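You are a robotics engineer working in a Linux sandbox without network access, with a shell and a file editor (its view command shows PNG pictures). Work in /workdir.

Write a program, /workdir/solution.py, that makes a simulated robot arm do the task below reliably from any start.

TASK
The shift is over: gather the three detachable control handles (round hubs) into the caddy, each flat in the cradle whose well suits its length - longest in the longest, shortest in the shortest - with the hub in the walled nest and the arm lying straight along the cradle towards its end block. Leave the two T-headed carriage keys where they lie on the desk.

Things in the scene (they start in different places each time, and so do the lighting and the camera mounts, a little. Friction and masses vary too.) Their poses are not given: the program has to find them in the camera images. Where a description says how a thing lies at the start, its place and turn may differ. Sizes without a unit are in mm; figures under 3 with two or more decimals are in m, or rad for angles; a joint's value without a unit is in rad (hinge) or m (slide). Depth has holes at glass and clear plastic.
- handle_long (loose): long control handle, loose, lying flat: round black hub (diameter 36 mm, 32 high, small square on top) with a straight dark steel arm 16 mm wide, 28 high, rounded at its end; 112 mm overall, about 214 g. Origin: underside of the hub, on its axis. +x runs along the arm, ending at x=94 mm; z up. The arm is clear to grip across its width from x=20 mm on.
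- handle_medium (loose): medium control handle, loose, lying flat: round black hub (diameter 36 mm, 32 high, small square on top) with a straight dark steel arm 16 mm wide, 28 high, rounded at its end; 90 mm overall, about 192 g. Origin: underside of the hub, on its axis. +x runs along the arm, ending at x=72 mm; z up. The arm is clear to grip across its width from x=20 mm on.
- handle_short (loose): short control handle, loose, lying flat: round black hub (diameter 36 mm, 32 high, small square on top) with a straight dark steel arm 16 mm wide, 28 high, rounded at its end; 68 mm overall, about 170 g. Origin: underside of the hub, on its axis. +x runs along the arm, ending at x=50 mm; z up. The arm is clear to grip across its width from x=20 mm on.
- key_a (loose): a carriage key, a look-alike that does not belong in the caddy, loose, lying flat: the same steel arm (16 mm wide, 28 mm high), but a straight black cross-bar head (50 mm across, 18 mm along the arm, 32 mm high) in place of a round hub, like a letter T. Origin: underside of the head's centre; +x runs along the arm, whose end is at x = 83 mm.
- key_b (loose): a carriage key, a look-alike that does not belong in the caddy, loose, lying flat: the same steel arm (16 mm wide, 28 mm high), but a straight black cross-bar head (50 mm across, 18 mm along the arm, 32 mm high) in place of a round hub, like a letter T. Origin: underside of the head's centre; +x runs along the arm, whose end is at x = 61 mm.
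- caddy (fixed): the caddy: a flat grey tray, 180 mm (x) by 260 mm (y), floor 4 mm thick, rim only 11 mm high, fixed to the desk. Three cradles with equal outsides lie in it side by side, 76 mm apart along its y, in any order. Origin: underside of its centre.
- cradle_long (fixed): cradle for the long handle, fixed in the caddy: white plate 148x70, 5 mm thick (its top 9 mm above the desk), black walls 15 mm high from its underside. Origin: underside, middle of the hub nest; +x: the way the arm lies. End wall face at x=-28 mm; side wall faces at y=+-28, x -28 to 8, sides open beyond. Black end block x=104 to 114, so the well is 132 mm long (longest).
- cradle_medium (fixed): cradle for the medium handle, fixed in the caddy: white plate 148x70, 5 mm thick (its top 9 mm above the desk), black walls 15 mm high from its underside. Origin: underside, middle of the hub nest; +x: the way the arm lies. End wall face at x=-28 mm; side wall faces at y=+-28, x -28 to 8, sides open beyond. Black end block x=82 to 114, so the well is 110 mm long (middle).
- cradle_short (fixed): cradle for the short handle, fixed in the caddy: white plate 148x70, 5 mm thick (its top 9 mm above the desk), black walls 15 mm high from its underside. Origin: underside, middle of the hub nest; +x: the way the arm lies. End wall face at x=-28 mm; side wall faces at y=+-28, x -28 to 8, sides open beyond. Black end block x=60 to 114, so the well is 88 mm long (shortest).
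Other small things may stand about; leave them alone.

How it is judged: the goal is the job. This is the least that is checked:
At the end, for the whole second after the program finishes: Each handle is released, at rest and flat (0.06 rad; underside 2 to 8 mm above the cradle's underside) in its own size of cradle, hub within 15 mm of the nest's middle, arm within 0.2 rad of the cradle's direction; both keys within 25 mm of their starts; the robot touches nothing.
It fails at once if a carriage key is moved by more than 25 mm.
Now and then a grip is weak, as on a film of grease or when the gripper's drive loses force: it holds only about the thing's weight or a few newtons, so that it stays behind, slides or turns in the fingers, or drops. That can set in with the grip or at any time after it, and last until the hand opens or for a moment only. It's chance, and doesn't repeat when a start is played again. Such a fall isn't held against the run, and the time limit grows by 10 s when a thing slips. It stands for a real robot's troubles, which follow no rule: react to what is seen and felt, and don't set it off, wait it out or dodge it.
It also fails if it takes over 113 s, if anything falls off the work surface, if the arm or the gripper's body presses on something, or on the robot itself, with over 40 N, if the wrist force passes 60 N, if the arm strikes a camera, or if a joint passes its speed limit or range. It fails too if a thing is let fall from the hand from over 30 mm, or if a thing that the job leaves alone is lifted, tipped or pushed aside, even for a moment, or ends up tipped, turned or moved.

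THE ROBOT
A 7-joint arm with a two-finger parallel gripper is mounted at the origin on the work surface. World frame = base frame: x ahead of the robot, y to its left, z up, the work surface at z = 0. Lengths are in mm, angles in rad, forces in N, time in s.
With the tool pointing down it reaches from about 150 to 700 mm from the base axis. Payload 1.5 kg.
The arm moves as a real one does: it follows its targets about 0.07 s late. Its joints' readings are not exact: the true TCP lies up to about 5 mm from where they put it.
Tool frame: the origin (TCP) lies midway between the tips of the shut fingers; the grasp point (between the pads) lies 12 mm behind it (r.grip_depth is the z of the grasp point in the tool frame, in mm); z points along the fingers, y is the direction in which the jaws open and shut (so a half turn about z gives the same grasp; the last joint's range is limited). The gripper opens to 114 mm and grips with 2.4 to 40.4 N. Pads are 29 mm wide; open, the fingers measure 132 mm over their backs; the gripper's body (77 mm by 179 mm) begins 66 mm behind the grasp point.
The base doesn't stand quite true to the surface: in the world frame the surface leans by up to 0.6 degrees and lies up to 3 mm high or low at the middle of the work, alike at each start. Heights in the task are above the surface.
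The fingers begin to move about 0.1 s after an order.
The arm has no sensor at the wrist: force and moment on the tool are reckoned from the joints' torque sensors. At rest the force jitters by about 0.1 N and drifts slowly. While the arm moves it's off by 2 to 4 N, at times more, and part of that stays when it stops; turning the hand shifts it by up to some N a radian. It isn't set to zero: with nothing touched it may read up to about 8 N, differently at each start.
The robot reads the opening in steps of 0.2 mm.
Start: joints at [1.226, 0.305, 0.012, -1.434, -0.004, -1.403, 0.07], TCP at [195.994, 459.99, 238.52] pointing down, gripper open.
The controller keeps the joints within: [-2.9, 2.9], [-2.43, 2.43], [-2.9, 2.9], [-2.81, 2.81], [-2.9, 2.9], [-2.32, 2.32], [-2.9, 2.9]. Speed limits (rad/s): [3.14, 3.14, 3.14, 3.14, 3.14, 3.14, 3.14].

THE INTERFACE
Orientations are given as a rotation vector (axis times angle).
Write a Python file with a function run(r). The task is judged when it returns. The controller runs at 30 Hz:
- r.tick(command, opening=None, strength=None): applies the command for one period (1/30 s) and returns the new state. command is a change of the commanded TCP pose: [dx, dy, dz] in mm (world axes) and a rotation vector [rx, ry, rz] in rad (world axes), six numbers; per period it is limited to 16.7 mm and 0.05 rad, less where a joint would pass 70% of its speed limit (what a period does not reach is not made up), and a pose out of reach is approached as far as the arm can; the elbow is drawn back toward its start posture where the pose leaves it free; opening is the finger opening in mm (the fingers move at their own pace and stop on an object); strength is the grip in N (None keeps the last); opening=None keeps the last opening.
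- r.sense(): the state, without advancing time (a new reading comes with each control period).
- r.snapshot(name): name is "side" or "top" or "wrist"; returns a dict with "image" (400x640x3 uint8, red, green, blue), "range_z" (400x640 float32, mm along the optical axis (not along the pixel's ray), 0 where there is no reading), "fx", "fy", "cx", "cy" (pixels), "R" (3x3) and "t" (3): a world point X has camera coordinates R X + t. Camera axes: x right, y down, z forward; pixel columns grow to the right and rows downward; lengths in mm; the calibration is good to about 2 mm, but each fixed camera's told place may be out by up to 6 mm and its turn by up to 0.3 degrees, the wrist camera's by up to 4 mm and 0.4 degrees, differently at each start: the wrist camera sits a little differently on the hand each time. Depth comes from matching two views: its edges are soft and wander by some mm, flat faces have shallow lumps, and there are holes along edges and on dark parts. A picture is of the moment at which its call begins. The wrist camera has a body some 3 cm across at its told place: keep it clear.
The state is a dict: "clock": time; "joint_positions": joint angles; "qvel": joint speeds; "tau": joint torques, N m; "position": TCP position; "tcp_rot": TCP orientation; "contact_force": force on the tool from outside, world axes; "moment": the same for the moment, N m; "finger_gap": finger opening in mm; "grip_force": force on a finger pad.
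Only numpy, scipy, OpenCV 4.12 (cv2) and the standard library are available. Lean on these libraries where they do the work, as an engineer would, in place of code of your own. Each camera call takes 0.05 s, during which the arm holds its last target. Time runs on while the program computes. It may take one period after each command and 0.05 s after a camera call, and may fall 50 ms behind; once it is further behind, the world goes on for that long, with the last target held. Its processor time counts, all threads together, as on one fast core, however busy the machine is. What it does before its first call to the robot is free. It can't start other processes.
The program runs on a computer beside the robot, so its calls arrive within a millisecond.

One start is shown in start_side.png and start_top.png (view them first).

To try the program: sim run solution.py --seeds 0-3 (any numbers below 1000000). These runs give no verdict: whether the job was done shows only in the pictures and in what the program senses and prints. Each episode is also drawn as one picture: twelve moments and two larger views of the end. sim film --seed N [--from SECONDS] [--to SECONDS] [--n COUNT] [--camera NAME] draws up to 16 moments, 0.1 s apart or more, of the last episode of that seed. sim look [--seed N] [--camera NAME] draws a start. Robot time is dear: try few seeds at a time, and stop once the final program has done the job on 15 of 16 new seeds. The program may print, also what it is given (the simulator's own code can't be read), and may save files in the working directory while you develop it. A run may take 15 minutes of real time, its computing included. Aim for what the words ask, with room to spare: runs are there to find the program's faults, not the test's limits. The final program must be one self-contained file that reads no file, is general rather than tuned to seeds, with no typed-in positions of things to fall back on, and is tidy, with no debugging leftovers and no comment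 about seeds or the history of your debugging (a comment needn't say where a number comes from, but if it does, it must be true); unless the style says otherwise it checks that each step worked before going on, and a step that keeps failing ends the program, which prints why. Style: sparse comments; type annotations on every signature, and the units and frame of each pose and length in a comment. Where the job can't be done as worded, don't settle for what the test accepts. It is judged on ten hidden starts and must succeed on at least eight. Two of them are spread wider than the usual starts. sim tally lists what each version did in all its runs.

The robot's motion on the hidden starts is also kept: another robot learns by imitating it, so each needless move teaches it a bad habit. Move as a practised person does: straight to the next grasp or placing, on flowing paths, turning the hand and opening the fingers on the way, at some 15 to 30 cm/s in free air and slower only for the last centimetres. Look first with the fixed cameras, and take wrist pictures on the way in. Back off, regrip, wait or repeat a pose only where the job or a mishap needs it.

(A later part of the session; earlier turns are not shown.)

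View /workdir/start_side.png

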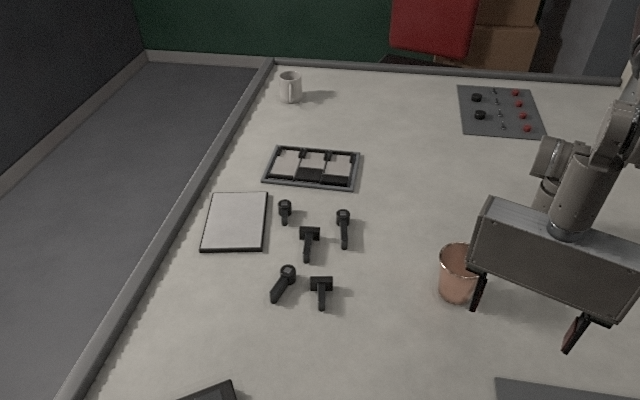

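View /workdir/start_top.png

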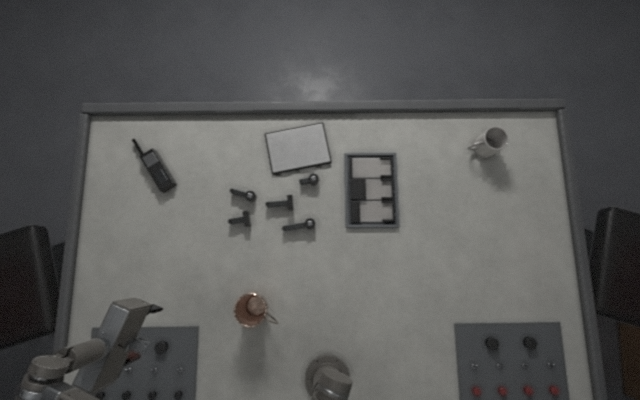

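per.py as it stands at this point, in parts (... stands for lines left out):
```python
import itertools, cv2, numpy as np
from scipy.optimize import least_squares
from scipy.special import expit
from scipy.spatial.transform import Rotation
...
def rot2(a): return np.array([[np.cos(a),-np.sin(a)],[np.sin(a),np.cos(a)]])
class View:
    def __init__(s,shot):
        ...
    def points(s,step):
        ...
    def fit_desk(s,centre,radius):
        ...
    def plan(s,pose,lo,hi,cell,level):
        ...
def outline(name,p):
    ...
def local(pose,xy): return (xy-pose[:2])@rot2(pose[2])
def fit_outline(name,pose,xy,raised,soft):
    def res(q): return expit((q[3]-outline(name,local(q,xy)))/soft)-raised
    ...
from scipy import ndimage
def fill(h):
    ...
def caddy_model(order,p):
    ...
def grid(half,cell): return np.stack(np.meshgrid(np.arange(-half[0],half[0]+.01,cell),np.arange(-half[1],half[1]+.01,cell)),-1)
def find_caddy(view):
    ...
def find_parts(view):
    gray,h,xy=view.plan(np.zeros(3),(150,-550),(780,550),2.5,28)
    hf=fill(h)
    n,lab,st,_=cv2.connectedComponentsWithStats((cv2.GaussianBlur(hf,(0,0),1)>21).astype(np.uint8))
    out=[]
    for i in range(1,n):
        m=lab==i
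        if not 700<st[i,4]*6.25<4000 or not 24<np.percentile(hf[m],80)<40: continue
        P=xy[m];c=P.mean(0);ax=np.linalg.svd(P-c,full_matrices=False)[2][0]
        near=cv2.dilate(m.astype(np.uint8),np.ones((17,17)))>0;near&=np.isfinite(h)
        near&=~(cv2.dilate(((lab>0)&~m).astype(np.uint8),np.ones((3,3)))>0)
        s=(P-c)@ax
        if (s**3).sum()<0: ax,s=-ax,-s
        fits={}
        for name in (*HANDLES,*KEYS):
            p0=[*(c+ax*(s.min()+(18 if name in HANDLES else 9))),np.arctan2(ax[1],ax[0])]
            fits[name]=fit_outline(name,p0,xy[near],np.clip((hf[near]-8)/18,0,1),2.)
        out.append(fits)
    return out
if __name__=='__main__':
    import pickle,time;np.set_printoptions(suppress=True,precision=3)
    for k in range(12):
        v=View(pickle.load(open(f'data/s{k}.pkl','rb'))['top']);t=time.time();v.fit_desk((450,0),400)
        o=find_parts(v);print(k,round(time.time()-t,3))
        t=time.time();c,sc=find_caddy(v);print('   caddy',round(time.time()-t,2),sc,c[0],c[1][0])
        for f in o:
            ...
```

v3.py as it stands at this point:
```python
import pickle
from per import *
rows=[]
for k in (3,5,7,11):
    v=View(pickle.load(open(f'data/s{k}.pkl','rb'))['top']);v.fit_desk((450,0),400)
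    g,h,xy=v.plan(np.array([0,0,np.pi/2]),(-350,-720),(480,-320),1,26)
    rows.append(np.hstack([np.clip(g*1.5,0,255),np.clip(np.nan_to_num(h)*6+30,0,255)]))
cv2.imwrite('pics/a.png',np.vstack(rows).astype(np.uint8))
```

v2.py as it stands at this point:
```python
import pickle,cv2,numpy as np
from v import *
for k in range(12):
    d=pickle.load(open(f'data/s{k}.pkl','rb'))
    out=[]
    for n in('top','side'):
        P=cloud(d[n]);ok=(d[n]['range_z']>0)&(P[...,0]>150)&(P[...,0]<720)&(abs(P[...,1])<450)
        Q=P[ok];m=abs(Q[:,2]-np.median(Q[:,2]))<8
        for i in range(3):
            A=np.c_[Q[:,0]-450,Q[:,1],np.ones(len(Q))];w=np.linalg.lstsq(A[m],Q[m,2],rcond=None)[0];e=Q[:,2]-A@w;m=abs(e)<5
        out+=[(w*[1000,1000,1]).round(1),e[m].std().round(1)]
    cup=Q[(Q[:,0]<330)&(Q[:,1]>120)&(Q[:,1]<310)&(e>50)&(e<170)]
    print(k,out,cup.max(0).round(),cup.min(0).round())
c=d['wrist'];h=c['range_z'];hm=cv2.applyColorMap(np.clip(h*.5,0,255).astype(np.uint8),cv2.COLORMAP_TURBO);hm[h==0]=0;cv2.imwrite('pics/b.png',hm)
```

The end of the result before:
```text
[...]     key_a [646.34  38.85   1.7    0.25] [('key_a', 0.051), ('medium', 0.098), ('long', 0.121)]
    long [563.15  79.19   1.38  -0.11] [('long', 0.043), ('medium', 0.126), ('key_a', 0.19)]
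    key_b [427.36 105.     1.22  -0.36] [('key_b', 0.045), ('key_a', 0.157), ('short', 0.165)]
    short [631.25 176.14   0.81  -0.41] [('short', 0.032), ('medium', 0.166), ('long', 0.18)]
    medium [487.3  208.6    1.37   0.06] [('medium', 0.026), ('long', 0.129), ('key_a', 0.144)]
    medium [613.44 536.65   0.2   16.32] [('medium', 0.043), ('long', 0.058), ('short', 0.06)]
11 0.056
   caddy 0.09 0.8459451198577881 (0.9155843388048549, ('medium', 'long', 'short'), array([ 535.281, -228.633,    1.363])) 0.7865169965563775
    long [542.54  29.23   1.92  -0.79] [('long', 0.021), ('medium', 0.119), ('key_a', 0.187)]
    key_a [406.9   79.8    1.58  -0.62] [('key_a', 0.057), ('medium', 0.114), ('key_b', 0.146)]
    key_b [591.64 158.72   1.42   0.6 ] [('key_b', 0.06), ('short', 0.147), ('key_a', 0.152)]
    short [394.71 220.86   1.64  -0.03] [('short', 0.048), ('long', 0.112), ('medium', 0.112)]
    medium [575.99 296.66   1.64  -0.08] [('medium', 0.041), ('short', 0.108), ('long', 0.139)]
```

```bash
cd /workdir; cat > probe.py <<'E'
exec(open('/workdir/per.py').read().split("if __name__")[0])
import pickle
def run(r):
    log=[];shots=[]
    top=View(r.snapshot('top'));top.fit_desk((450,0),400)
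    parts={min(f,key=lambda n:f[n][1]):f for f in find_parts(top)};c=find_caddy(top)[0][0]
    s=r.sense();P=s['position'].copy();R=Rotation.from_rotvec(s['tcp_rot'])
    def go(p,yaw,T,op=None,st=None):
        nonlocal P,R
        R1=Rotation.from_euler('z',yaw)*Rotation.from_euler('x',np.pi);w=(R1*R.inv()).as_rotvec();d=np.array(p)-P
        n=int(T*30);u=np.linspace(0,1,n+1);u=u**3*(10-15*u+6*u*u)
        for k in np.diff(u):
            P=P+d*k;s=r.tick([*(d*k),*(w*k)],op,st);log.append((P.copy(),s))
        R=R1
    def snap():
        sh=r.snapshot('wrist');shots.append((sh,r.sense()));return View(sh)
    name='medium';q=parts[name][name][0][:3]
    at=lambda q,x:q[:2]+rot2(q[2])@[x,0]
    try:
      go([*at(q,37),150],q[2],2.2,50);snap()
      go([*at(q,37),90],q[2],.6);v=snap();v.fit_desk(q[:2],200)
      g,h,xy=v.plan(q,(-35,-40),(110,40),2,28);ok=np.isfinite(h)&(h<45)
      f=fit_outline(name,q,xy[ok],np.clip((h[ok]-8)/18,0,1),1.5);print(q,f,v.desk@[*q[:2],1]);q=f[0][:3];z=v.desk@[*q[:2],1]
      go([*at(q,37),50],q[2],.5);snap()
      go([*at(q,37),z+9],q[2],.7);go(P,q[2],.2);snap();go(P,q[2],.8,0,40);snap()
      go([*at(q,37),90],q[2],.7);snap()
      k=c[1].index(name);cp=c[2];n=np.array([*(cp[:2]+rot2(cp[2])@[-40,76*(k-1)]),cp[2]])
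      go([*at(n,87),90],n[2],2);snap();go([*at(n,37),90],n[2],.5);v=snap();v.fit_desk(n[:2],300);print(cp,v.desk@[*n[:2],1])
      go([*at(n,37),z+35],n[2],.7);snap();go(P,n[2],.2);f0=r.sense()['contact_force'][2]
      for i in range(80):
        P=P+[0,0,-.5];s=r.tick([0,0,-.5,0,0,0]);log.append((P.copy(),s))
        if s['contact_force'][2]-f0>12: break
      go(P,n[2],.4);go(P,n[2],.6,45);go([*P[:2],70],n[2],.6);snap();go([*P[:2],130],n[2],.6);snap()
    finally: pickle.dump((log,shots),open('/workdir/probe.pkl','wb'))
E
sim run probe.py --seeds 0-0; cat > v4.py <<'E'
import pickle
from per import *
np.set_printoptions(suppress=True,precision=1,linewidth=200)
log,shots=pickle.load(open('probe.pkl','rb'))
ims=[]
for sh,s in shots:
    v=View(sh);z=v.depth;vv,uu=np.mgrid[:400,:640];h=(v.rays[2,0]*uu+v.rays[2,1]*vv+v.rays[2,2])*z+v.eye[2]
    hm=cv2.applyColorMap(np.clip((h+5)*2,0,255).astype(np.uint8),cv2.COLORMAP_TURBO);hm[z==0]=0
    ims.append(np.hstack([sh['image'][...,::-1],hm]))
cv2.imwrite('pics/a.png',np.vstack(ims[:5]));cv2.imwrite('pics/b.png',np.vstack(ims[5:]))
for i,(P,s) in enumerate(log):
    if i%3==0 or len(log)-85<i<len(log)-45: print(round(s['clock'],2),P,s['position']-P,s['contact_force'],round(s['finger_gap'],1),round(s['grip_force'],1))
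E
python3 v4.py
```

View /workdir/pics/a.png

View /workdir/pics/b.png

```text
seed 0: ran (14.77 s, 0.13 s of it while the program computed)
  peaks (forces smoothed over 0.04 s; joint_speed as a share of its limit): {'wrist_N': 15.08, 'joint_speed': 0.39}
  printed:
    [502.19663434  15.9975942    1.28931488] (array([5.02384630e+02, 9.46597547e+00, 1.23315957e+00, 3.71665959e-01]), np.float64(0.05971034168388371)) 5.656986228863534
    [ 533.02494962 -300.4236497     1.28155566] 7.149772745651257
seed 0 drawn, picture: /workdir/pics/film_13_0.png
1 run
0.22 [192.  460.  236.5] [-0.1  0.  -0. ] [ 2.3  2.2 -3.8] 114.3 0.0
0.32 [192.7 459.2 236.3] [-0.6  0.8  0.2] [ 2.1  1.6 -3.9] 113.0 0.0
0.42 [195.2 455.9 235.6] [-2.4  3.7  1.7] [ 1.9  2.  -4.2] 103.8 0.0
0.52 [200.8 448.8 234.1] [-3.   6.2  2.8] [ 1.   3.1 -5.4] 92.7 0.0
0.62 [209.8 437.3 231.7] [-3.8  8.7  3.6] [ 1.5  2.9 -4.6] 81.5 0.0
0.72 [222.7 420.9 228.2] [-5.7 11.6  4.4] [ 1.9  4.8 -6.6] 70.3 0.0
0.82 [239.2 399.8 223.8] [-8.  14.8  5.1] [ 1.2  4.7 -3.3] 58.8 0.0
0.92 [259.3 374.3 218.4] [-10.1  17.8   5.9] [ 1.7  2.7 -4.8] 51.2 0.0
1.02 [282.2 345.  212.2] [-11.8  20.2   6.5] [ 1.1  3.3 -4.4] 50.2 0.0
1.12 [307.4 312.9 205.4] [-13.1  22.    7. ] [ 0.5  3.6 -5.4] 50.0 0.0
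1.22 [334.1 278.9 198.2] [-13.9  23.1   7.4] [ 2.7  3.1 -5.2] 50.0 0.0
1.32 [361.3 244.2 190.8] [-14.5  23.2   9.3] [ 0.8  4.6 -5.4] 50.0 0.0
1.42 [388.3 209.8 183.5] [-14.8  22.3   9.9] [ 0.3  3.6 -4.7] 50.0 0.0
1.52 [414.1 176.9 176.6] [-14.8  20.7   8.1] [ 0.5  3.1 -3.5] 50.0 0.0
1.62 [437.9 146.6 170.1] [-14.4  17.3   7.3] [ 2.   2.2 -3.9] 50.0 0.0
1.72 [458.9 119.8 164.5] [-11.7  14.2   6.9] [ 2.2  3.6 -6. ] 50.0 0.0
1.82 [476.7  97.2 159.7] [-9.8 11.3  6.3] [ 2.1  3.2 -5.2] 50.0 0.0
1.92 [490.8  79.2 155.9] [-7.4  6.5  5.8] [ 2.   3.3 -5.2] 50.0 0.0
2.02 [501.1  66.  153.1] [-4.9  3.2  5.2] [-0.4  3.7 -5. ] 50.0 0.0
2.12 [507.8  57.6 151.3] [-2.3  0.1  4.5] [-0.   2.9 -5.9] 50.0 0.0
2.22 [511.2  53.1 150.3] [ 0.2 -1.2  3.9] [-1.1  3.3 -5.5] 50.0 0.0
2.32 [512.4  51.7 150. ] [ 2.3 -1.3  3.1] [ 0.1  3.6 -4.5] 50.0 0.0
2.47 [512.5  51.5 149.9] [ 3.4 -0.4  2.5] [ 0.2  3.4 -5.3] 50.0 0.0
2.57 [512.5  51.5 145.4] [3.5 0.2 6.5] [ 1.3  2.9 -4.9] 50.0 0.0
2.67 [512.5  51.5 132.1] [ 5.8  0.7 13.5] [ 0.5  4.  -4. ] 50.0 0.0
2.77 [512.5  51.5 113.8] [ 6.8  0.9 16.1] [ 0.7  4.  -4.8] 50.0 0.0
2.87 [512.5  51.5  98.1] [ 5.3  0.4 13.4] [ 0.3  2.1 -5. ] 50.0 0.0
2.97 [512.5  51.5  90.7] [4.  0.3 7.1] [ 1.   3.8 -5.3] 50.0 0.0
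3.12 [512.5  51.5  89.9] [4.2 0.5 2.6] [ 2.8  3.5 -5.7] 50.0 0.0
3.22 [512.7  50.7  85.1] [4.3 1.  6.2] [ 1.7  2.9 -3.9] 50.0 0.0
3.32 [513.4  48.4  72.5] [ 4.4  2.5 11.6] [-0.1  3.5 -3.4] 50.0 0.0
3.42 [514.2  45.9  58.4] [ 3.6  3.9 11.6] [ 0.5  3.3 -5.6] 50.0 0.0
3.52 [514.6  44.5  50.8] [3.2 2.3 6.4] [ 0.5  3.8 -5.7] 50.0 0.0
3.67 [514.6  44.4  50. ] [ 3.8 -1.7  1.9] [ 0.9  2.4 -5.5] 50.0 0.0
3.77 [514.6  44.4  48.2] [ 4.3 -0.5  3.2] [ 1.   2.8 -5.6] 50.0 0.0
3.87 [514.6  44.4  42.6] [ 4.7 -0.1  6.4] [ 0.2  2.6 -4.5] 50.0 0.0
3.97 [514.6  44.4  33.9] [4.5 0.  8.3] [ 0.4  3.4 -4.8] 50.0 0.0
4.07 [514.6  44.4  24.7] [4.1 0.1 8.1] [ 0.6  4.1 -4.5] 50.0 0.0
4.17 [514.6  44.4  17.9] [3.8 0.  6.1] [ 0.8  4.5 -5.3] 50.0 0.0
4.27 [514.6  44.4  14.9] [ 3.6 -0.2  3.4] [ 2.6  2.2 -5.6] 50.0 0.0
4.37 [514.6  44.4  14.7] [ 3.8 -0.2  1.9] [ 0.5  2.5 -7.1] 50.0 0.0
4.47 [514.6  44.4  14.7] [ 4.  -0.2  1.6] [ 1.1  2.6 -6.3] 50.0 0.0
4.62 [514.6  44.4  14.7] [ 3.7 -0.1  1.2] [ 0.4  2.6 -5.5] 50.0 0.0
4.72 [514.6  44.4  14.7] [ 3.7 -0.1  1. ] [ 0.6  2.9 -5. ] 48.7 0.0
4.82 [514.6  44.4  14.7] [ 3.6 -0.1  0.7] [ 0.5  2.7 -5.5] 39.6 0.0
4.92 [514.6  44.4  14.7] [ 3.5 -0.1  0.4] [ 0.7  2.9 -5.5] 28.5 0.0
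5.02 [514.6  44.4  14.7] [2.7 0.1 0.2] [-0.7  3.  -5.4] 17.3 0.2
5.12 [514.6  44.4  14.7] [3.5 0.2 0.3] [ 0.9  2.6 -6.3] 15.8 39.8
5.22 [514.6  44.4  14.7] [ 3.5 -0.   0.5] [ 0.3  2.1 -5.6] 15.8 39.8
5.32 [514.6  44.4  14.7] [ 3.8 -0.1  1.1] [ 1.3  2.6 -7.1] 15.8 39.8
5.47 [514.6  44.4  14.7] [ 4.1 -0.   1.6] [ 0.8  2.6 -6.4] 15.8 39.8
5.57 [514.6  44.4  18.5] [ 4.1  0.  -1.4] [ 1.   2.4 -7.4] 15.8 39.8
5.67 [514.6  44.4  30.5] [ 2.1 -0.2 -8.1] [ 3.4  2.5 -7.5] 15.8 39.8
5.77 [514.6  44.4  49. ] [ -0.8  -0.6 -12.6] [-0.8  3.9 -7.7] 15.8 39.8
5.87 [514.6  44.4  68.5] [  2.   -0.4 -12.3] [ 2.2  3.2 -5.8] 15.8 39.8
5.97 [514.6  44.4  83.1] [ 3.  -0.3 -8. ] [ 0.7  2.9 -5.4] 15.8 39.8
6.07 [514.6  44.4  89.4] [ 3.2 -0.3 -2. ] [ 1.9  4.  -6.6] 15.8 39.8
6.22 [514.6  44.4  90. ] [ 3.3 -0.1  1.6] [ 2.4  2.8 -7.8] 15.8 39.8
6.32 [514.5  43.6  90. ] [3.1 0.6 1.6] [ 1.7  3.7 -7.9] 15.8 39.8
6.42 [514.1  40.7  90. ] [3.8 2.8 1.6] [ 1.4  3.1 -7.3] 15.8 39.8
6.52 [513.2  34.5  90. ] [5.1 7.6 2.2] [ 0.9  4.7 -6.7] 15.8 39.8
6.62 [511.7  24.5  90. ] [7.3 9.4 3.2] [ 0.9  4.3 -6. ] 15.8 39.8
6.72 [509.6  10.5  90. ] [ 6.9 12.   2.7] [ 0.7  4.6 -7.4] 15.8 39.8
6.82 [507.   -7.3  90. ] [ 7.  13.7  2.5] [ 0.6  3.5 -7.5] 15.8 39.8
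6.92 [503.9 -28.4  90. ] [ 7.3 15.5  2.6] [ 0.6  4.2 -6.5] 15.8 39.8
7.02 [500.4 -52.   90. ] [ 7.7 16.9  2.6] [ 1.4  3.2 -7.5] 15.8 39.8
7.12 [496.7 -77.3  90. ] [ 7.8 17.6  2.6] [ 1.4  4.7 -6.3] 15.8 39.8
7.22 [ 492.8 -103.3   90. ] [ 7.7 17.8  2.8] [ 1.4  4.4 -6.5] 15.8 39.8
7.32 [ 489. -129.   90.] [ 5.9 17.4  3. ] [ 0.8  2.8 -6.9] 15.8 39.8
7.42 [ 485.5 -153.3   90. ] [ 3.3 15.9  4. ] [-0.8  2.2 -6.9] 15.8 39.8
7.52 [ 482.2 -175.3   90. ] [ 2.9 12.2  4.4] [ 1.5  3.  -6.6] 15.8 39.8
7.62 [ 479.4 -194.3   90. ] [ 2.9 10.4  4.5] [ 2.2  3.6 -7.1] 15.8 39.8
7.72 [ 477.1 -209.6   90. ] [2.1 7.2 4.6] [ 1.5  3.1 -7.7] 15.8 39.8
7.82 [ 475.5 -220.9   90. ] [1.3 4.  4.6] [ 0.8  0.3 -6.2] 15.8 39.8
7.92 [ 474.4 -228.4   90. ] [2.1 2.4 3.8] [ 1.8  4.  -7.5] 15.8 39.8
8.02 [ 473.8 -232.3   90. ] [3.2 1.2 3.1] [ 1.   3.2 -6. ] 15.8 39.8
8.12 [ 473.6 -233.6   90. ] [4.  0.1 2.5] [ 1.6  3.8 -6.5] 15.8 39.8
8.27 [ 473.5 -233.8   90. ] [4.3 0.5 2.1] [ 0.3  3.4 -6. ] 15.8 39.8
8.37 [ 471.8 -239.5   90. ] [5.8 6.3 2. ] [ 0.6  2.6 -5.8] 15.8 39.8
8.47 [ 467.3 -254.7   90. ] [ 8.3 15.8  1.7] [ 2.4  4.3 -7.5] 15.8 39.8
8.57 [ 462.3 -271.6   90. ] [ 8.2 13.1  2. ] [ 1.1  2.8 -6.2] 15.8 39.8
8.67 [ 459.6 -280.7   90. ] [4.8 2.6 2. ] [-1.2  2.3 -8. ] 15.8 39.8
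8.82 [ 459.3 -281.6   90. ] [ 1.1 -3.3  2.2] [-0.6  2.9 -6.9] 15.8 39.8
8.92 [ 459.3 -281.6   87.5] [4.9 3.1 4.1] [ 0.1  2.7 -5.3] 15.8 39.8
9.02 [ 459.3 -281.6   79.6] [7.9 0.6 9.4] [-1.4  2.2 -6.4] 15.8 39.8
9.12 [ 459.3 -281.6   67.5] [ 7.  -1.5 11.9] [ 0.6  2.6 -5.1] 15.8 39.8
9.22 [ 459.3 -281.6   54.7] [ 3.4 -0.4 11. ] [-1.   3.4 -6.5] 15.8 39.8
9.32 [ 459.3 -281.6   45.2] [ 3.9 -0.1  7.8] [ 1.   4.4 -6.1] 15.8 39.8
9.42 [ 459.3 -281.6   41. ] [3.9 0.1 4. ] [-0.2  1.7 -8.3] 15.8 39.8
9.57 [ 459.3 -281.6   40.7] [3.6 0.2 1.9] [ 0.7  2.4 -7.3] 15.8 39.8
9.67 [ 459.3 -281.6   40.7] [ 4.1 -0.1  1.8] [ 0.4  1.4 -6.6] 15.8 39.8
9.77 [ 459.3 -281.6   40.2] [3.9 0.1 2. ] [ 0.3  1.3 -6.7] 15.8 39.8
9.87 [ 459.3 -281.6   38.7] [3.9 0.1 3. ] [ 0.9  1.8 -6.3] 15.8 39.8
9.97 [ 459.3 -281.6   37.2] [ 4.1 -0.1  3.5] [ 0.2  0.4 -5.2] 15.8 39.8
10.07 [ 459.3 -281.6   35.7] [ 4.1 -0.   3.5] [ 0.3  2.5 -6.1] 15.8 39.8
10.17 [ 459.3 -281.6   34.2] [4.1 0.  3.3] [ 1.9  3.7 -6. ] 15.8 39.8
10.27 [ 459.3 -281.6   32.7] [ 4.  -0.   3.2] [ 1.3  1.7 -6.6] 15.8 39.8
10.37 [ 459.3 -281.6   31.2] [ 4.  -0.   3.1] [ 0.5  2.3 -5.3] 15.8 39.8
10.47 [ 459.3 -281.6   29.7] [ 4. -0.  3.] [ 1.5  4.1 -6.8] 15.8 39.8
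10.57 [ 459.3 -281.6   28.2] [ 4. -0.  3.] [ 0.7  3.4 -6.1] 15.8 39.8
10.6 [ 459.3 -281.6   27.7] [ 4. -0.  3.] [ 0.8  3.4 -5.9] 15.8 39.8
10.63 [ 459.3 -281.6   27.2] [ 4. -0.  3.] [ 1.2  2.9 -5.9] 15.8 39.8
10.67 [ 459.3 -281.6   26.7] [4. 0. 3.] [ 1.8  2.7 -5.6] 15.8 39.8
10.7 [ 459.3 -281.6   26.2] [ 4. -0.  3.] [ 1.5  3.3 -5.5] 15.8 39.8
10.73 [ 459.3 -281.6   25.7] [4. 0. 3.] [ 0.6  3.2 -5.4] 15.8 39.8
10.77 [ 459.3 -281.6   25.2] [ 4. -0.  3.] [ 0.3  3.5 -5.5] 15.8 39.8
10.8 [ 459.3 -281.6   24.7] [ 4. -0.  3.] [ 0.6  3.4 -5.3] 15.8 39.8
10.83 [ 459.3 -281.6   24.2] [4. 0. 3.] [ 0.5  3.4 -4.7] 15.8 39.8
10.87 [ 459.3 -281.6   23.7] [ 4. -0.  3.] [-0.   3.7 -4.7] 15.8 39.8
10.9 [ 459.3 -281.6   23.2] [ 4. -0.  3.] [ 0.6  3.9 -5.6] 15.8 39.8
10.93 [ 459.3 -281.6   22.7] [ 4. -0.  3.] [ 0.1  3.8 -6.9] 15.8 39.8
10.97 [ 459.3 -281.6   22.2] [4.  0.  3.1] [ 1.3  4.5 -4.2] 15.8 39.8
11.0 [ 459.3 -281.6   21.7] [ 4.1 -0.1  3.5] [ 0.8  4.4 -4.6] 15.8 39.8
11.03 [ 459.3 -281.6   21.2] [ 4.3 -0.2  3.9] [ 0.4  4.  -2.1] 15.8 39.8
11.07 [ 459.3 -281.6   20.7] [ 4.4 -0.2  4.4] [-0.3  4.1  0.2] 15.8 39.8
11.1 [ 459.3 -281.6   20.2] [ 4.4 -0.2  4.9] [-0.9  4.   2. ] 15.8 39.8
11.13 [ 459.3 -281.6   19.7] [ 4.4 -0.3  5.4] [-1.3  4.4  3.9] 15.8 39.8
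11.17 [ 459.3 -281.6   19.2] [ 4.4 -0.2  5.8] [-1.8  4.7  5.2] 15.8 39.8
11.2 [ 459.3 -281.6   19.2] [ 4.4 -0.2  5.8] [-2.1  4.9  6.4] 15.8 39.8
11.23 [ 459.3 -281.6   19.2] [ 4.4 -0.2  5.8] [-2.4  4.9  6.8] 15.8 39.8
11.27 [ 459.3 -281.6   19.2] [ 4.4 -0.3  5.8] [-2.7  4.9  7.2] 15.8 39.8
11.3 [ 459.3 -281.6   19.2] [ 4.4 -0.2  5.8] [-2.8  5.1  7.5] 15.8 39.8
11.33 [ 459.3 -281.6   19.2] [ 4.4 -0.2  5.8] [-2.9  5.1  7.5] 15.8 39.8
11.37 [ 459.3 -281.6   19.2] [ 4.4 -0.2  5.8] [-3.1  4.8  8.1] 15.8 39.8
11.4 [ 459.3 -281.6   19.2] [ 4.5 -0.3  5.8] [-2.8  5.1  8.5] 15.8 39.8
11.43 [ 459.3 -281.6   19.2] [ 4.5 -0.3  5.8] [-2.7  5.2  8.3] 15.8 39.8
11.47 [ 459.3 -281.6   19.2] [ 4.4 -0.3  5.8] [-2.9  5.2  8.3] 15.8 39.8
11.5 [ 459.3 -281.6   19.2] [ 4.5 -0.3  5.8] [-2.9  5.3  8.5] 15.8 39.8
11.53 [ 459.3 -281.6   19.2] [ 4.5 -0.3  5.8] [-2.9  5.3  9. ] 15.8 39.8
11.57 [ 459.3 -281.6   19.2] [ 4.5 -0.3  5.8] [-2.9  5.4  8.8] 15.8 39.8
11.6 [ 459.3 -281.6   19.2] [ 4.5 -0.3  5.8] [-3.   5.4  9.1] 15.8 39.8
11.63 [ 459.3 -281.6   19.2] [ 4.5 -0.3  5.8] [-3.1  5.4  9.4] 15.8 39.8
11.67 [ 459.3 -281.6   19.2] [ 4.5 -0.3  5.8] [-3.1  5.4  9.4] 15.8 39.8
11.7 [ 459.3 -281.6   19.2] [ 5.9 -0.8  4.8] [ 1.2  3.1 -5.1] 17.1 0.0
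11.73 [ 459.3 -281.6   19.2] [ 7.5 -1.2  3.3] [ 3.5  2.1 -6.5] 19.7 0.0
11.77 [ 459.3 -281.6   19.2] [ 6.8 -1.   3. ] [ 0.6  2.8 -4.8] 22.8 0.0
11.8 [ 459.3 -281.6   19.2] [ 5.6 -0.4  2.7] [ 2.4  3.7 -5.1] 26.2 0.0
11.83 [ 459.3 -281.6   19.2] [4.5 0.2 2.4] [ 1.4  3.1 -5.9] 29.8 0.0
11.87 [ 459.3 -281.6   19.2] [3.9 0.3 2.1] [ 0.8  3.2 -6.4] 33.6 0.0
11.97 [ 459.3 -281.6   19.2] [ 4.  -0.4  1.9] [ 2.6  3.2 -5.7] 43.0 0.0
12.07 [ 459.3 -281.6   19.2] [ 3.9 -0.6  2. ] [ 2.2  2.2 -5.9] 44.8 0.0
12.17 [ 459.3 -281.6   19.2] [ 3.9 -0.3  1.9] [ 1.9  2.5 -5.8] 45.0 0.0
12.27 [ 459.3 -281.6   21. ] [ 3.7 -0.1 -0. ] [ 0.9  3.2 -5.7] 45.0 0.0
12.37 [ 459.3 -281.6   29.8] [ 2.8  0.6 -8.3] [ 1.3  3.1 -4.9] 45.0 0.0
12.47 [ 459.3 -281.6   44.6] [ -0.7   2.6 -13. ] [ 0.7  3.9 -5.2] 45.0 0.0
12.57 [ 459.3 -281.6   59.3] [  2.3   0.8 -11.5] [ 1.2  3.6 -4.4] 45.0 0.0
12.67 [ 459.3 -281.6   68.2] [ 3.   0.3 -6.4] [ 1.   3.  -5.6] 45.0 0.0
12.77 [ 459.3 -281.6   70. ] [ 3.5  0.1 -0.8] [ 1.8  5.1 -4.2] 45.0 0.0
12.92 [ 459.3 -281.6   72.1] [ 3.3  0.4 -1.2] [ 1.6  2.6 -5. ] 45.0 0.0
13.02 [ 459.3 -281.6   82.6] [ 2.9  0.7 -7.1] [ 1.9  2.1 -6.6] 45.0 0.0
13.12 [ 459.3 -281.6  100. ] [  3.3   0.4 -10.9] [-0.2  3.5 -5.1] 45.0 0.0
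13.22 [ 459.3 -281.6  117.4] [ 3.9 -0.  -9.7] [ 1.5  2.8 -5.8] 45.0 0.0
13.32 [ 459.3 -281.6  127.9] [ 4.4 -0.4 -4. ] [-1.2  3.3 -2.6] 45.0 0.0
13.42 [ 459.3 -281.6  130. ] [ 4.5 -0.4  1.7] [-1.2  4.8 -4. ] 45.0 0.0
```

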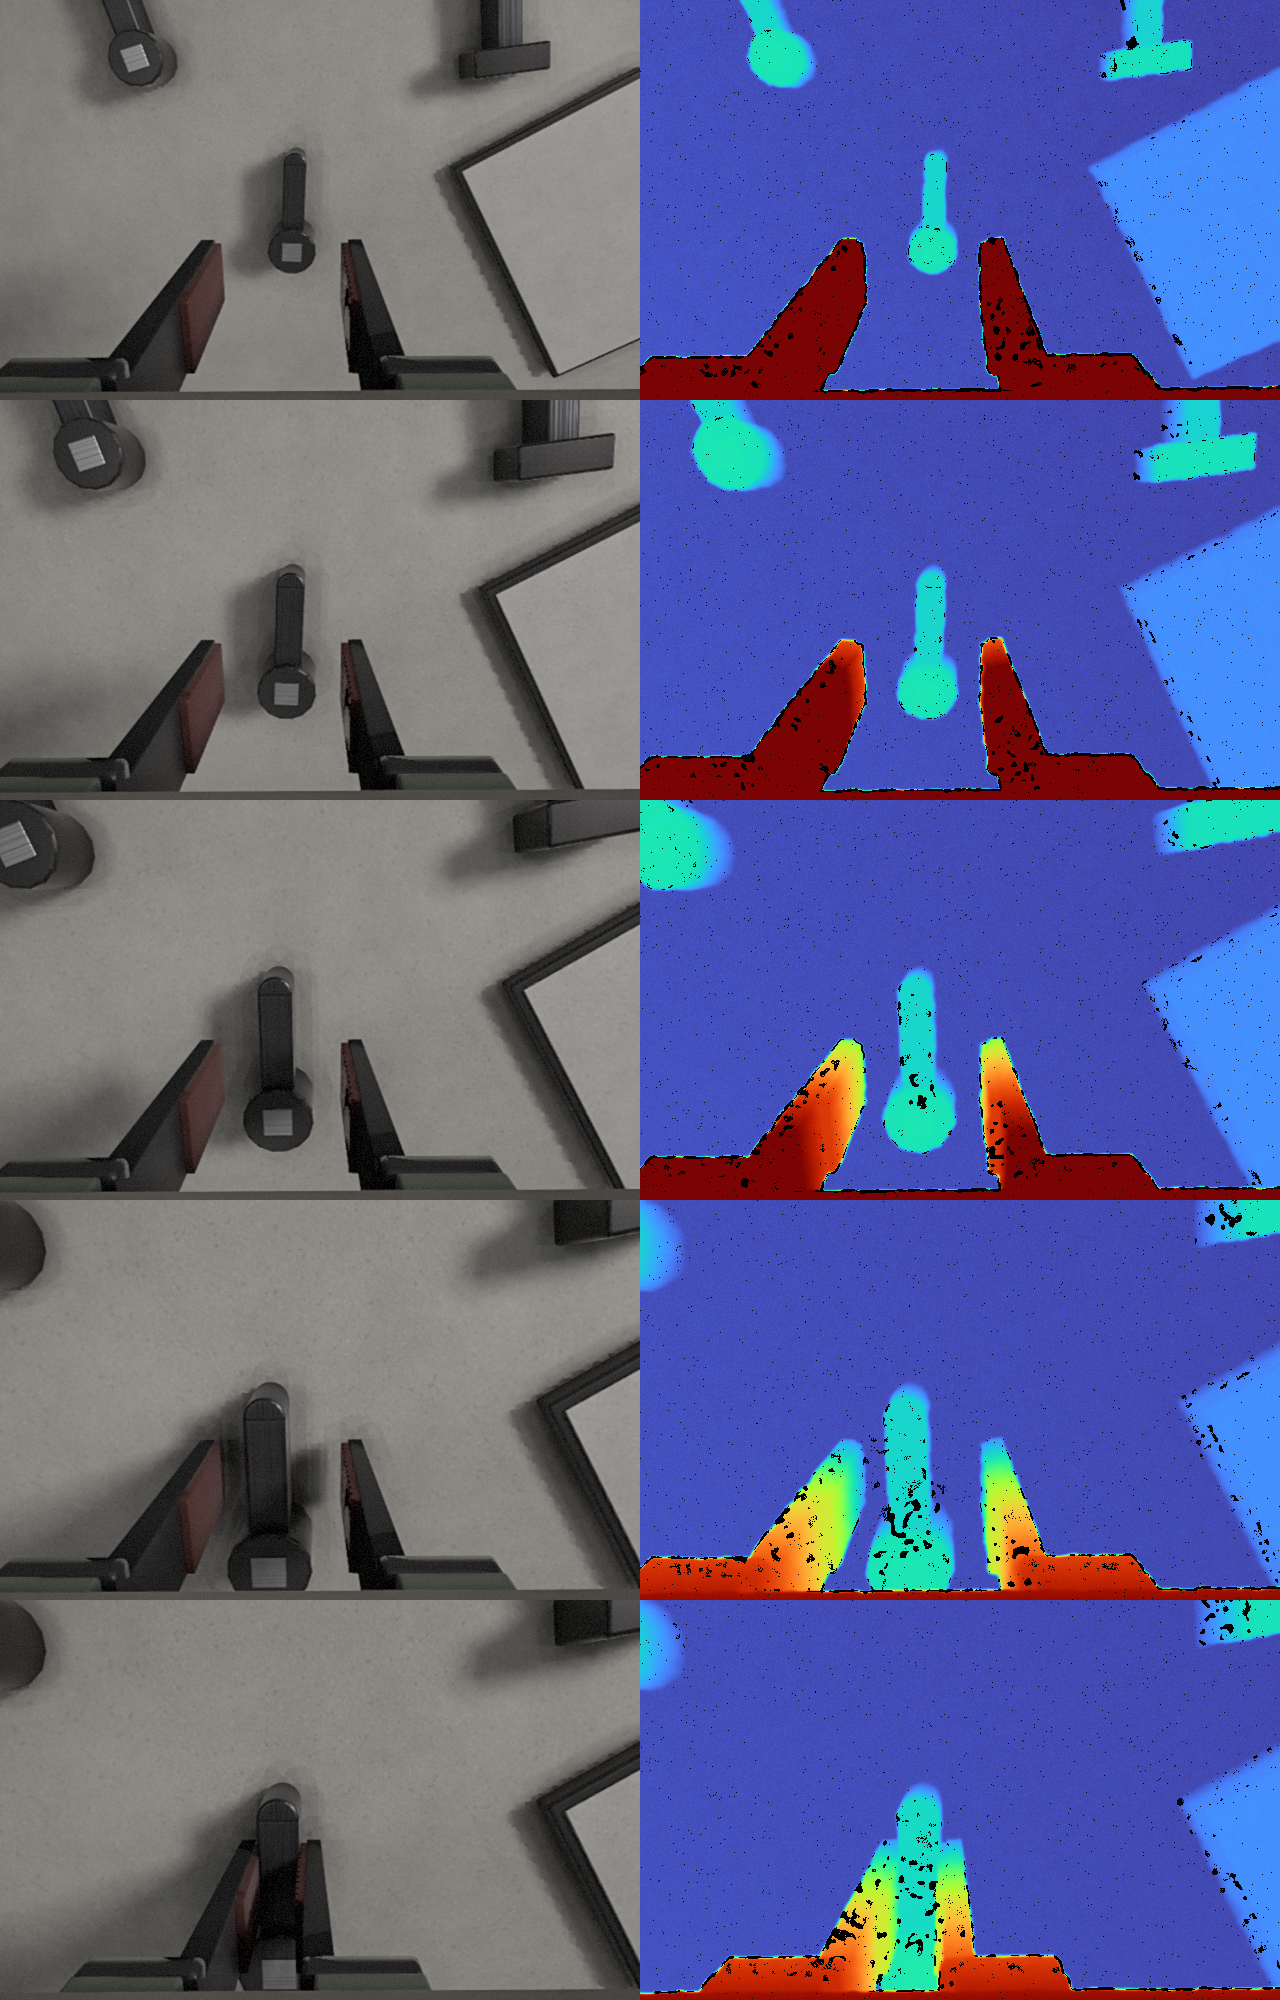

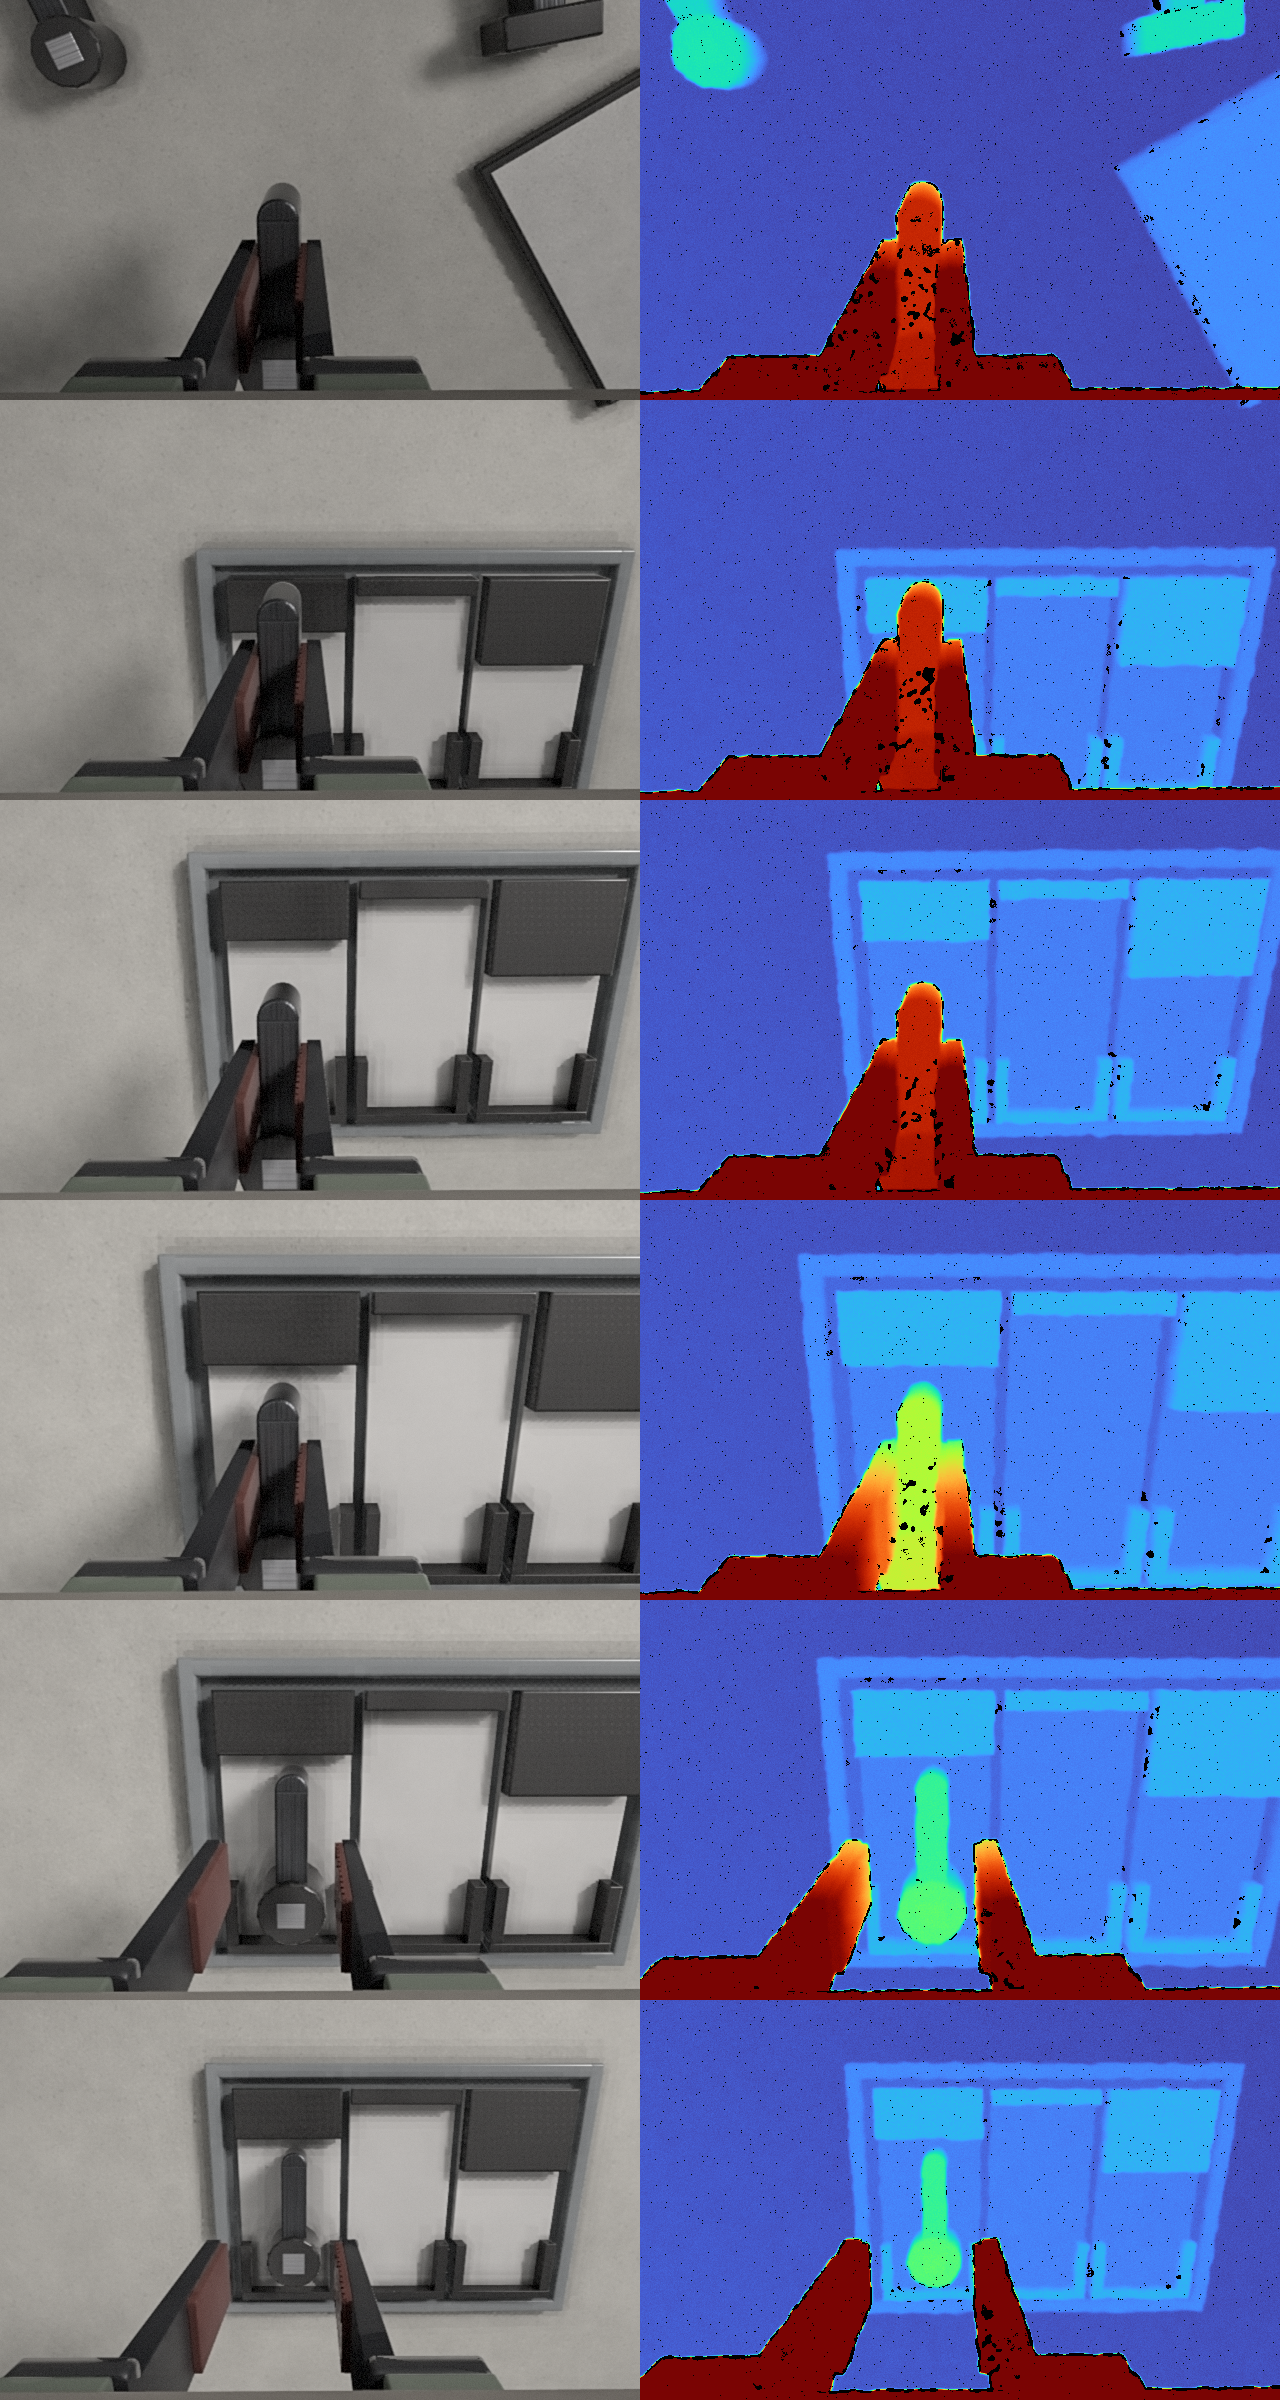

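```bash
cd /workdir; cat > v5.py <<'E'
import pickle,time
from per import *
np.set_printoptions(suppress=True,precision=3,linewidth=200)
log,shots=pickle.load(open('probe.pkl','rb'))
def fk(q,d):
    R=np.eye(3);p=np.array([0,0,d[0]])
    r=lambda a,t:Rotation.from_euler(a,t).as_matrix()
    R=r('z',q[0])@r('y',q[1]);p=p+R@[0,0,d[1]];R=R@r('z',q[2])@r('y',-q[3]);p=p+R@[0,0,d[2]];R=R@r('z',q[4])@r('y',-q[5]);return p+R@[0,0,d[3]]
S=[s for _,s in log[::5]]
f=least_squares(lambda d:np.concatenate([fk(s['joint_positions'],d)-s['position'] for s in S]),[300,400,400,300]);print(f.x,abs(f.fun).max())
for s in S[::8]: T=Rotation.from_rotvec(s['tcp_rot']).as_matrix();print(s['joint_positions'],s['position'],np.arctan2(T[1,0],T[0,0])-np.arctan2(s['position'][1],s['position'][0]),s['moment'])
# tool-frame cloud
for k in (1,5):
    sh,s=shots[k];v=View(sh)
    if k==1:
        s0=shots[3][1];v0=View(shots[3][0]);T=Rotation.from_rotvec(s0['tcp_rot']).as_matrix();M=v0.R@T;e=T.T@(v0.eye-s0['position']);print(M,e)
    Q=(v.points(1)-v.eye)@v.R.T@M+e
    Q=Q[(Q[:,2]<15)&(Q[:,2]>-90)&(abs(Q[:,0])<70)&(abs(Q[:,1])<70)]
    im=np.zeros((700,1400),np.uint8)
    im[((Q[:,2]+100)*5).astype(int),((Q[:,1]+70)*5).astype(int)]=255
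    m=abs(Q[:,1])<4 if k==5 else Q[:,1]<0
    im[((Q[m,2]+100)*5).astype(int),((Q[m,0]+70)*5+700).astype(int)]=255
    im[500,:]=90;im[:,350]=90;im[:,1050]=90
    cv2.imwrite(f'pics/t{k}.png',im)
cv2.imwrite('pics/a.png',np.vstack([cv2.imread(f'pics/t{k}.png') for k in (1,5)]))
E
python3 v5.py
```

View /workdir/pics/a.png

```text
[-3854.708   420.544   399.007 -3768.296] 50.64604595323033
[ 1.228  0.305  0.015 -1.439  0.001 -1.402  0.069] [191.957 460.019 236.498] -0.002512294143274696 [ 0.258 -0.532 -0.153]
[ 0.673  0.257 -0.21  -1.67   0.057 -1.216 -0.798] [407.269 186.165 182.063] 0.8195187641629477 [ 0.493 -0.394 -0.182]
[ 0.269  0.475 -0.15  -1.592  0.079 -1.076 -1.187] [516.805  51.836 101.497] 1.1855239749637059 [ 0.626 -0.563 -0.232]
[ 0.216  0.575 -0.097 -1.69   0.071 -0.874 -1.138] [518.402  44.187  16.527] 1.142889961082578 [ 0.22  -0.337 -0.109]
[ 0.195  0.53  -0.066 -1.676  0.043 -0.94  -1.114] [514.622  43.74   42.646] 1.142063494514784 [ 0.518 -0.21  -0.144]
[-0.036  0.444 -0.072 -1.656  0.039 -1.034 -1.374] [501.985 -76.88   92.679] 1.4058868061131546 [ 0.582 -0.579 -0.208]
[-0.401  0.504 -0.061 -1.561  0.039 -1.075 -1.755] [ 470.483 -258.452   92.026] 1.7842401746501997 [ 0.391 -0.349 -0.138]
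[-0.464  0.571 -0.035 -1.607  0.029 -0.959 -1.787] [ 463.444 -281.686   40.208] 1.8230576273202836 [ 0.03  -0.115 -0.019]
[-0.474  0.589 -0.019 -1.623  0.018 -0.924 -1.771] [ 463.725 -281.86    24.988] 1.8172040751520677 [ 0.694  0.563 -0.212]
[-0.483  0.54  -0.008 -1.589  0.011 -1.011 -1.773] [ 462.356 -281.279   61.803] 1.8241747403394166 [ 0.345 -0.43  -0.149]
[[ 0.001  1.     0.001]
 [-0.964  0.001 -0.265]
 [-0.265 -0.     0.964]] [  74.966   15.873 -166.505]
```

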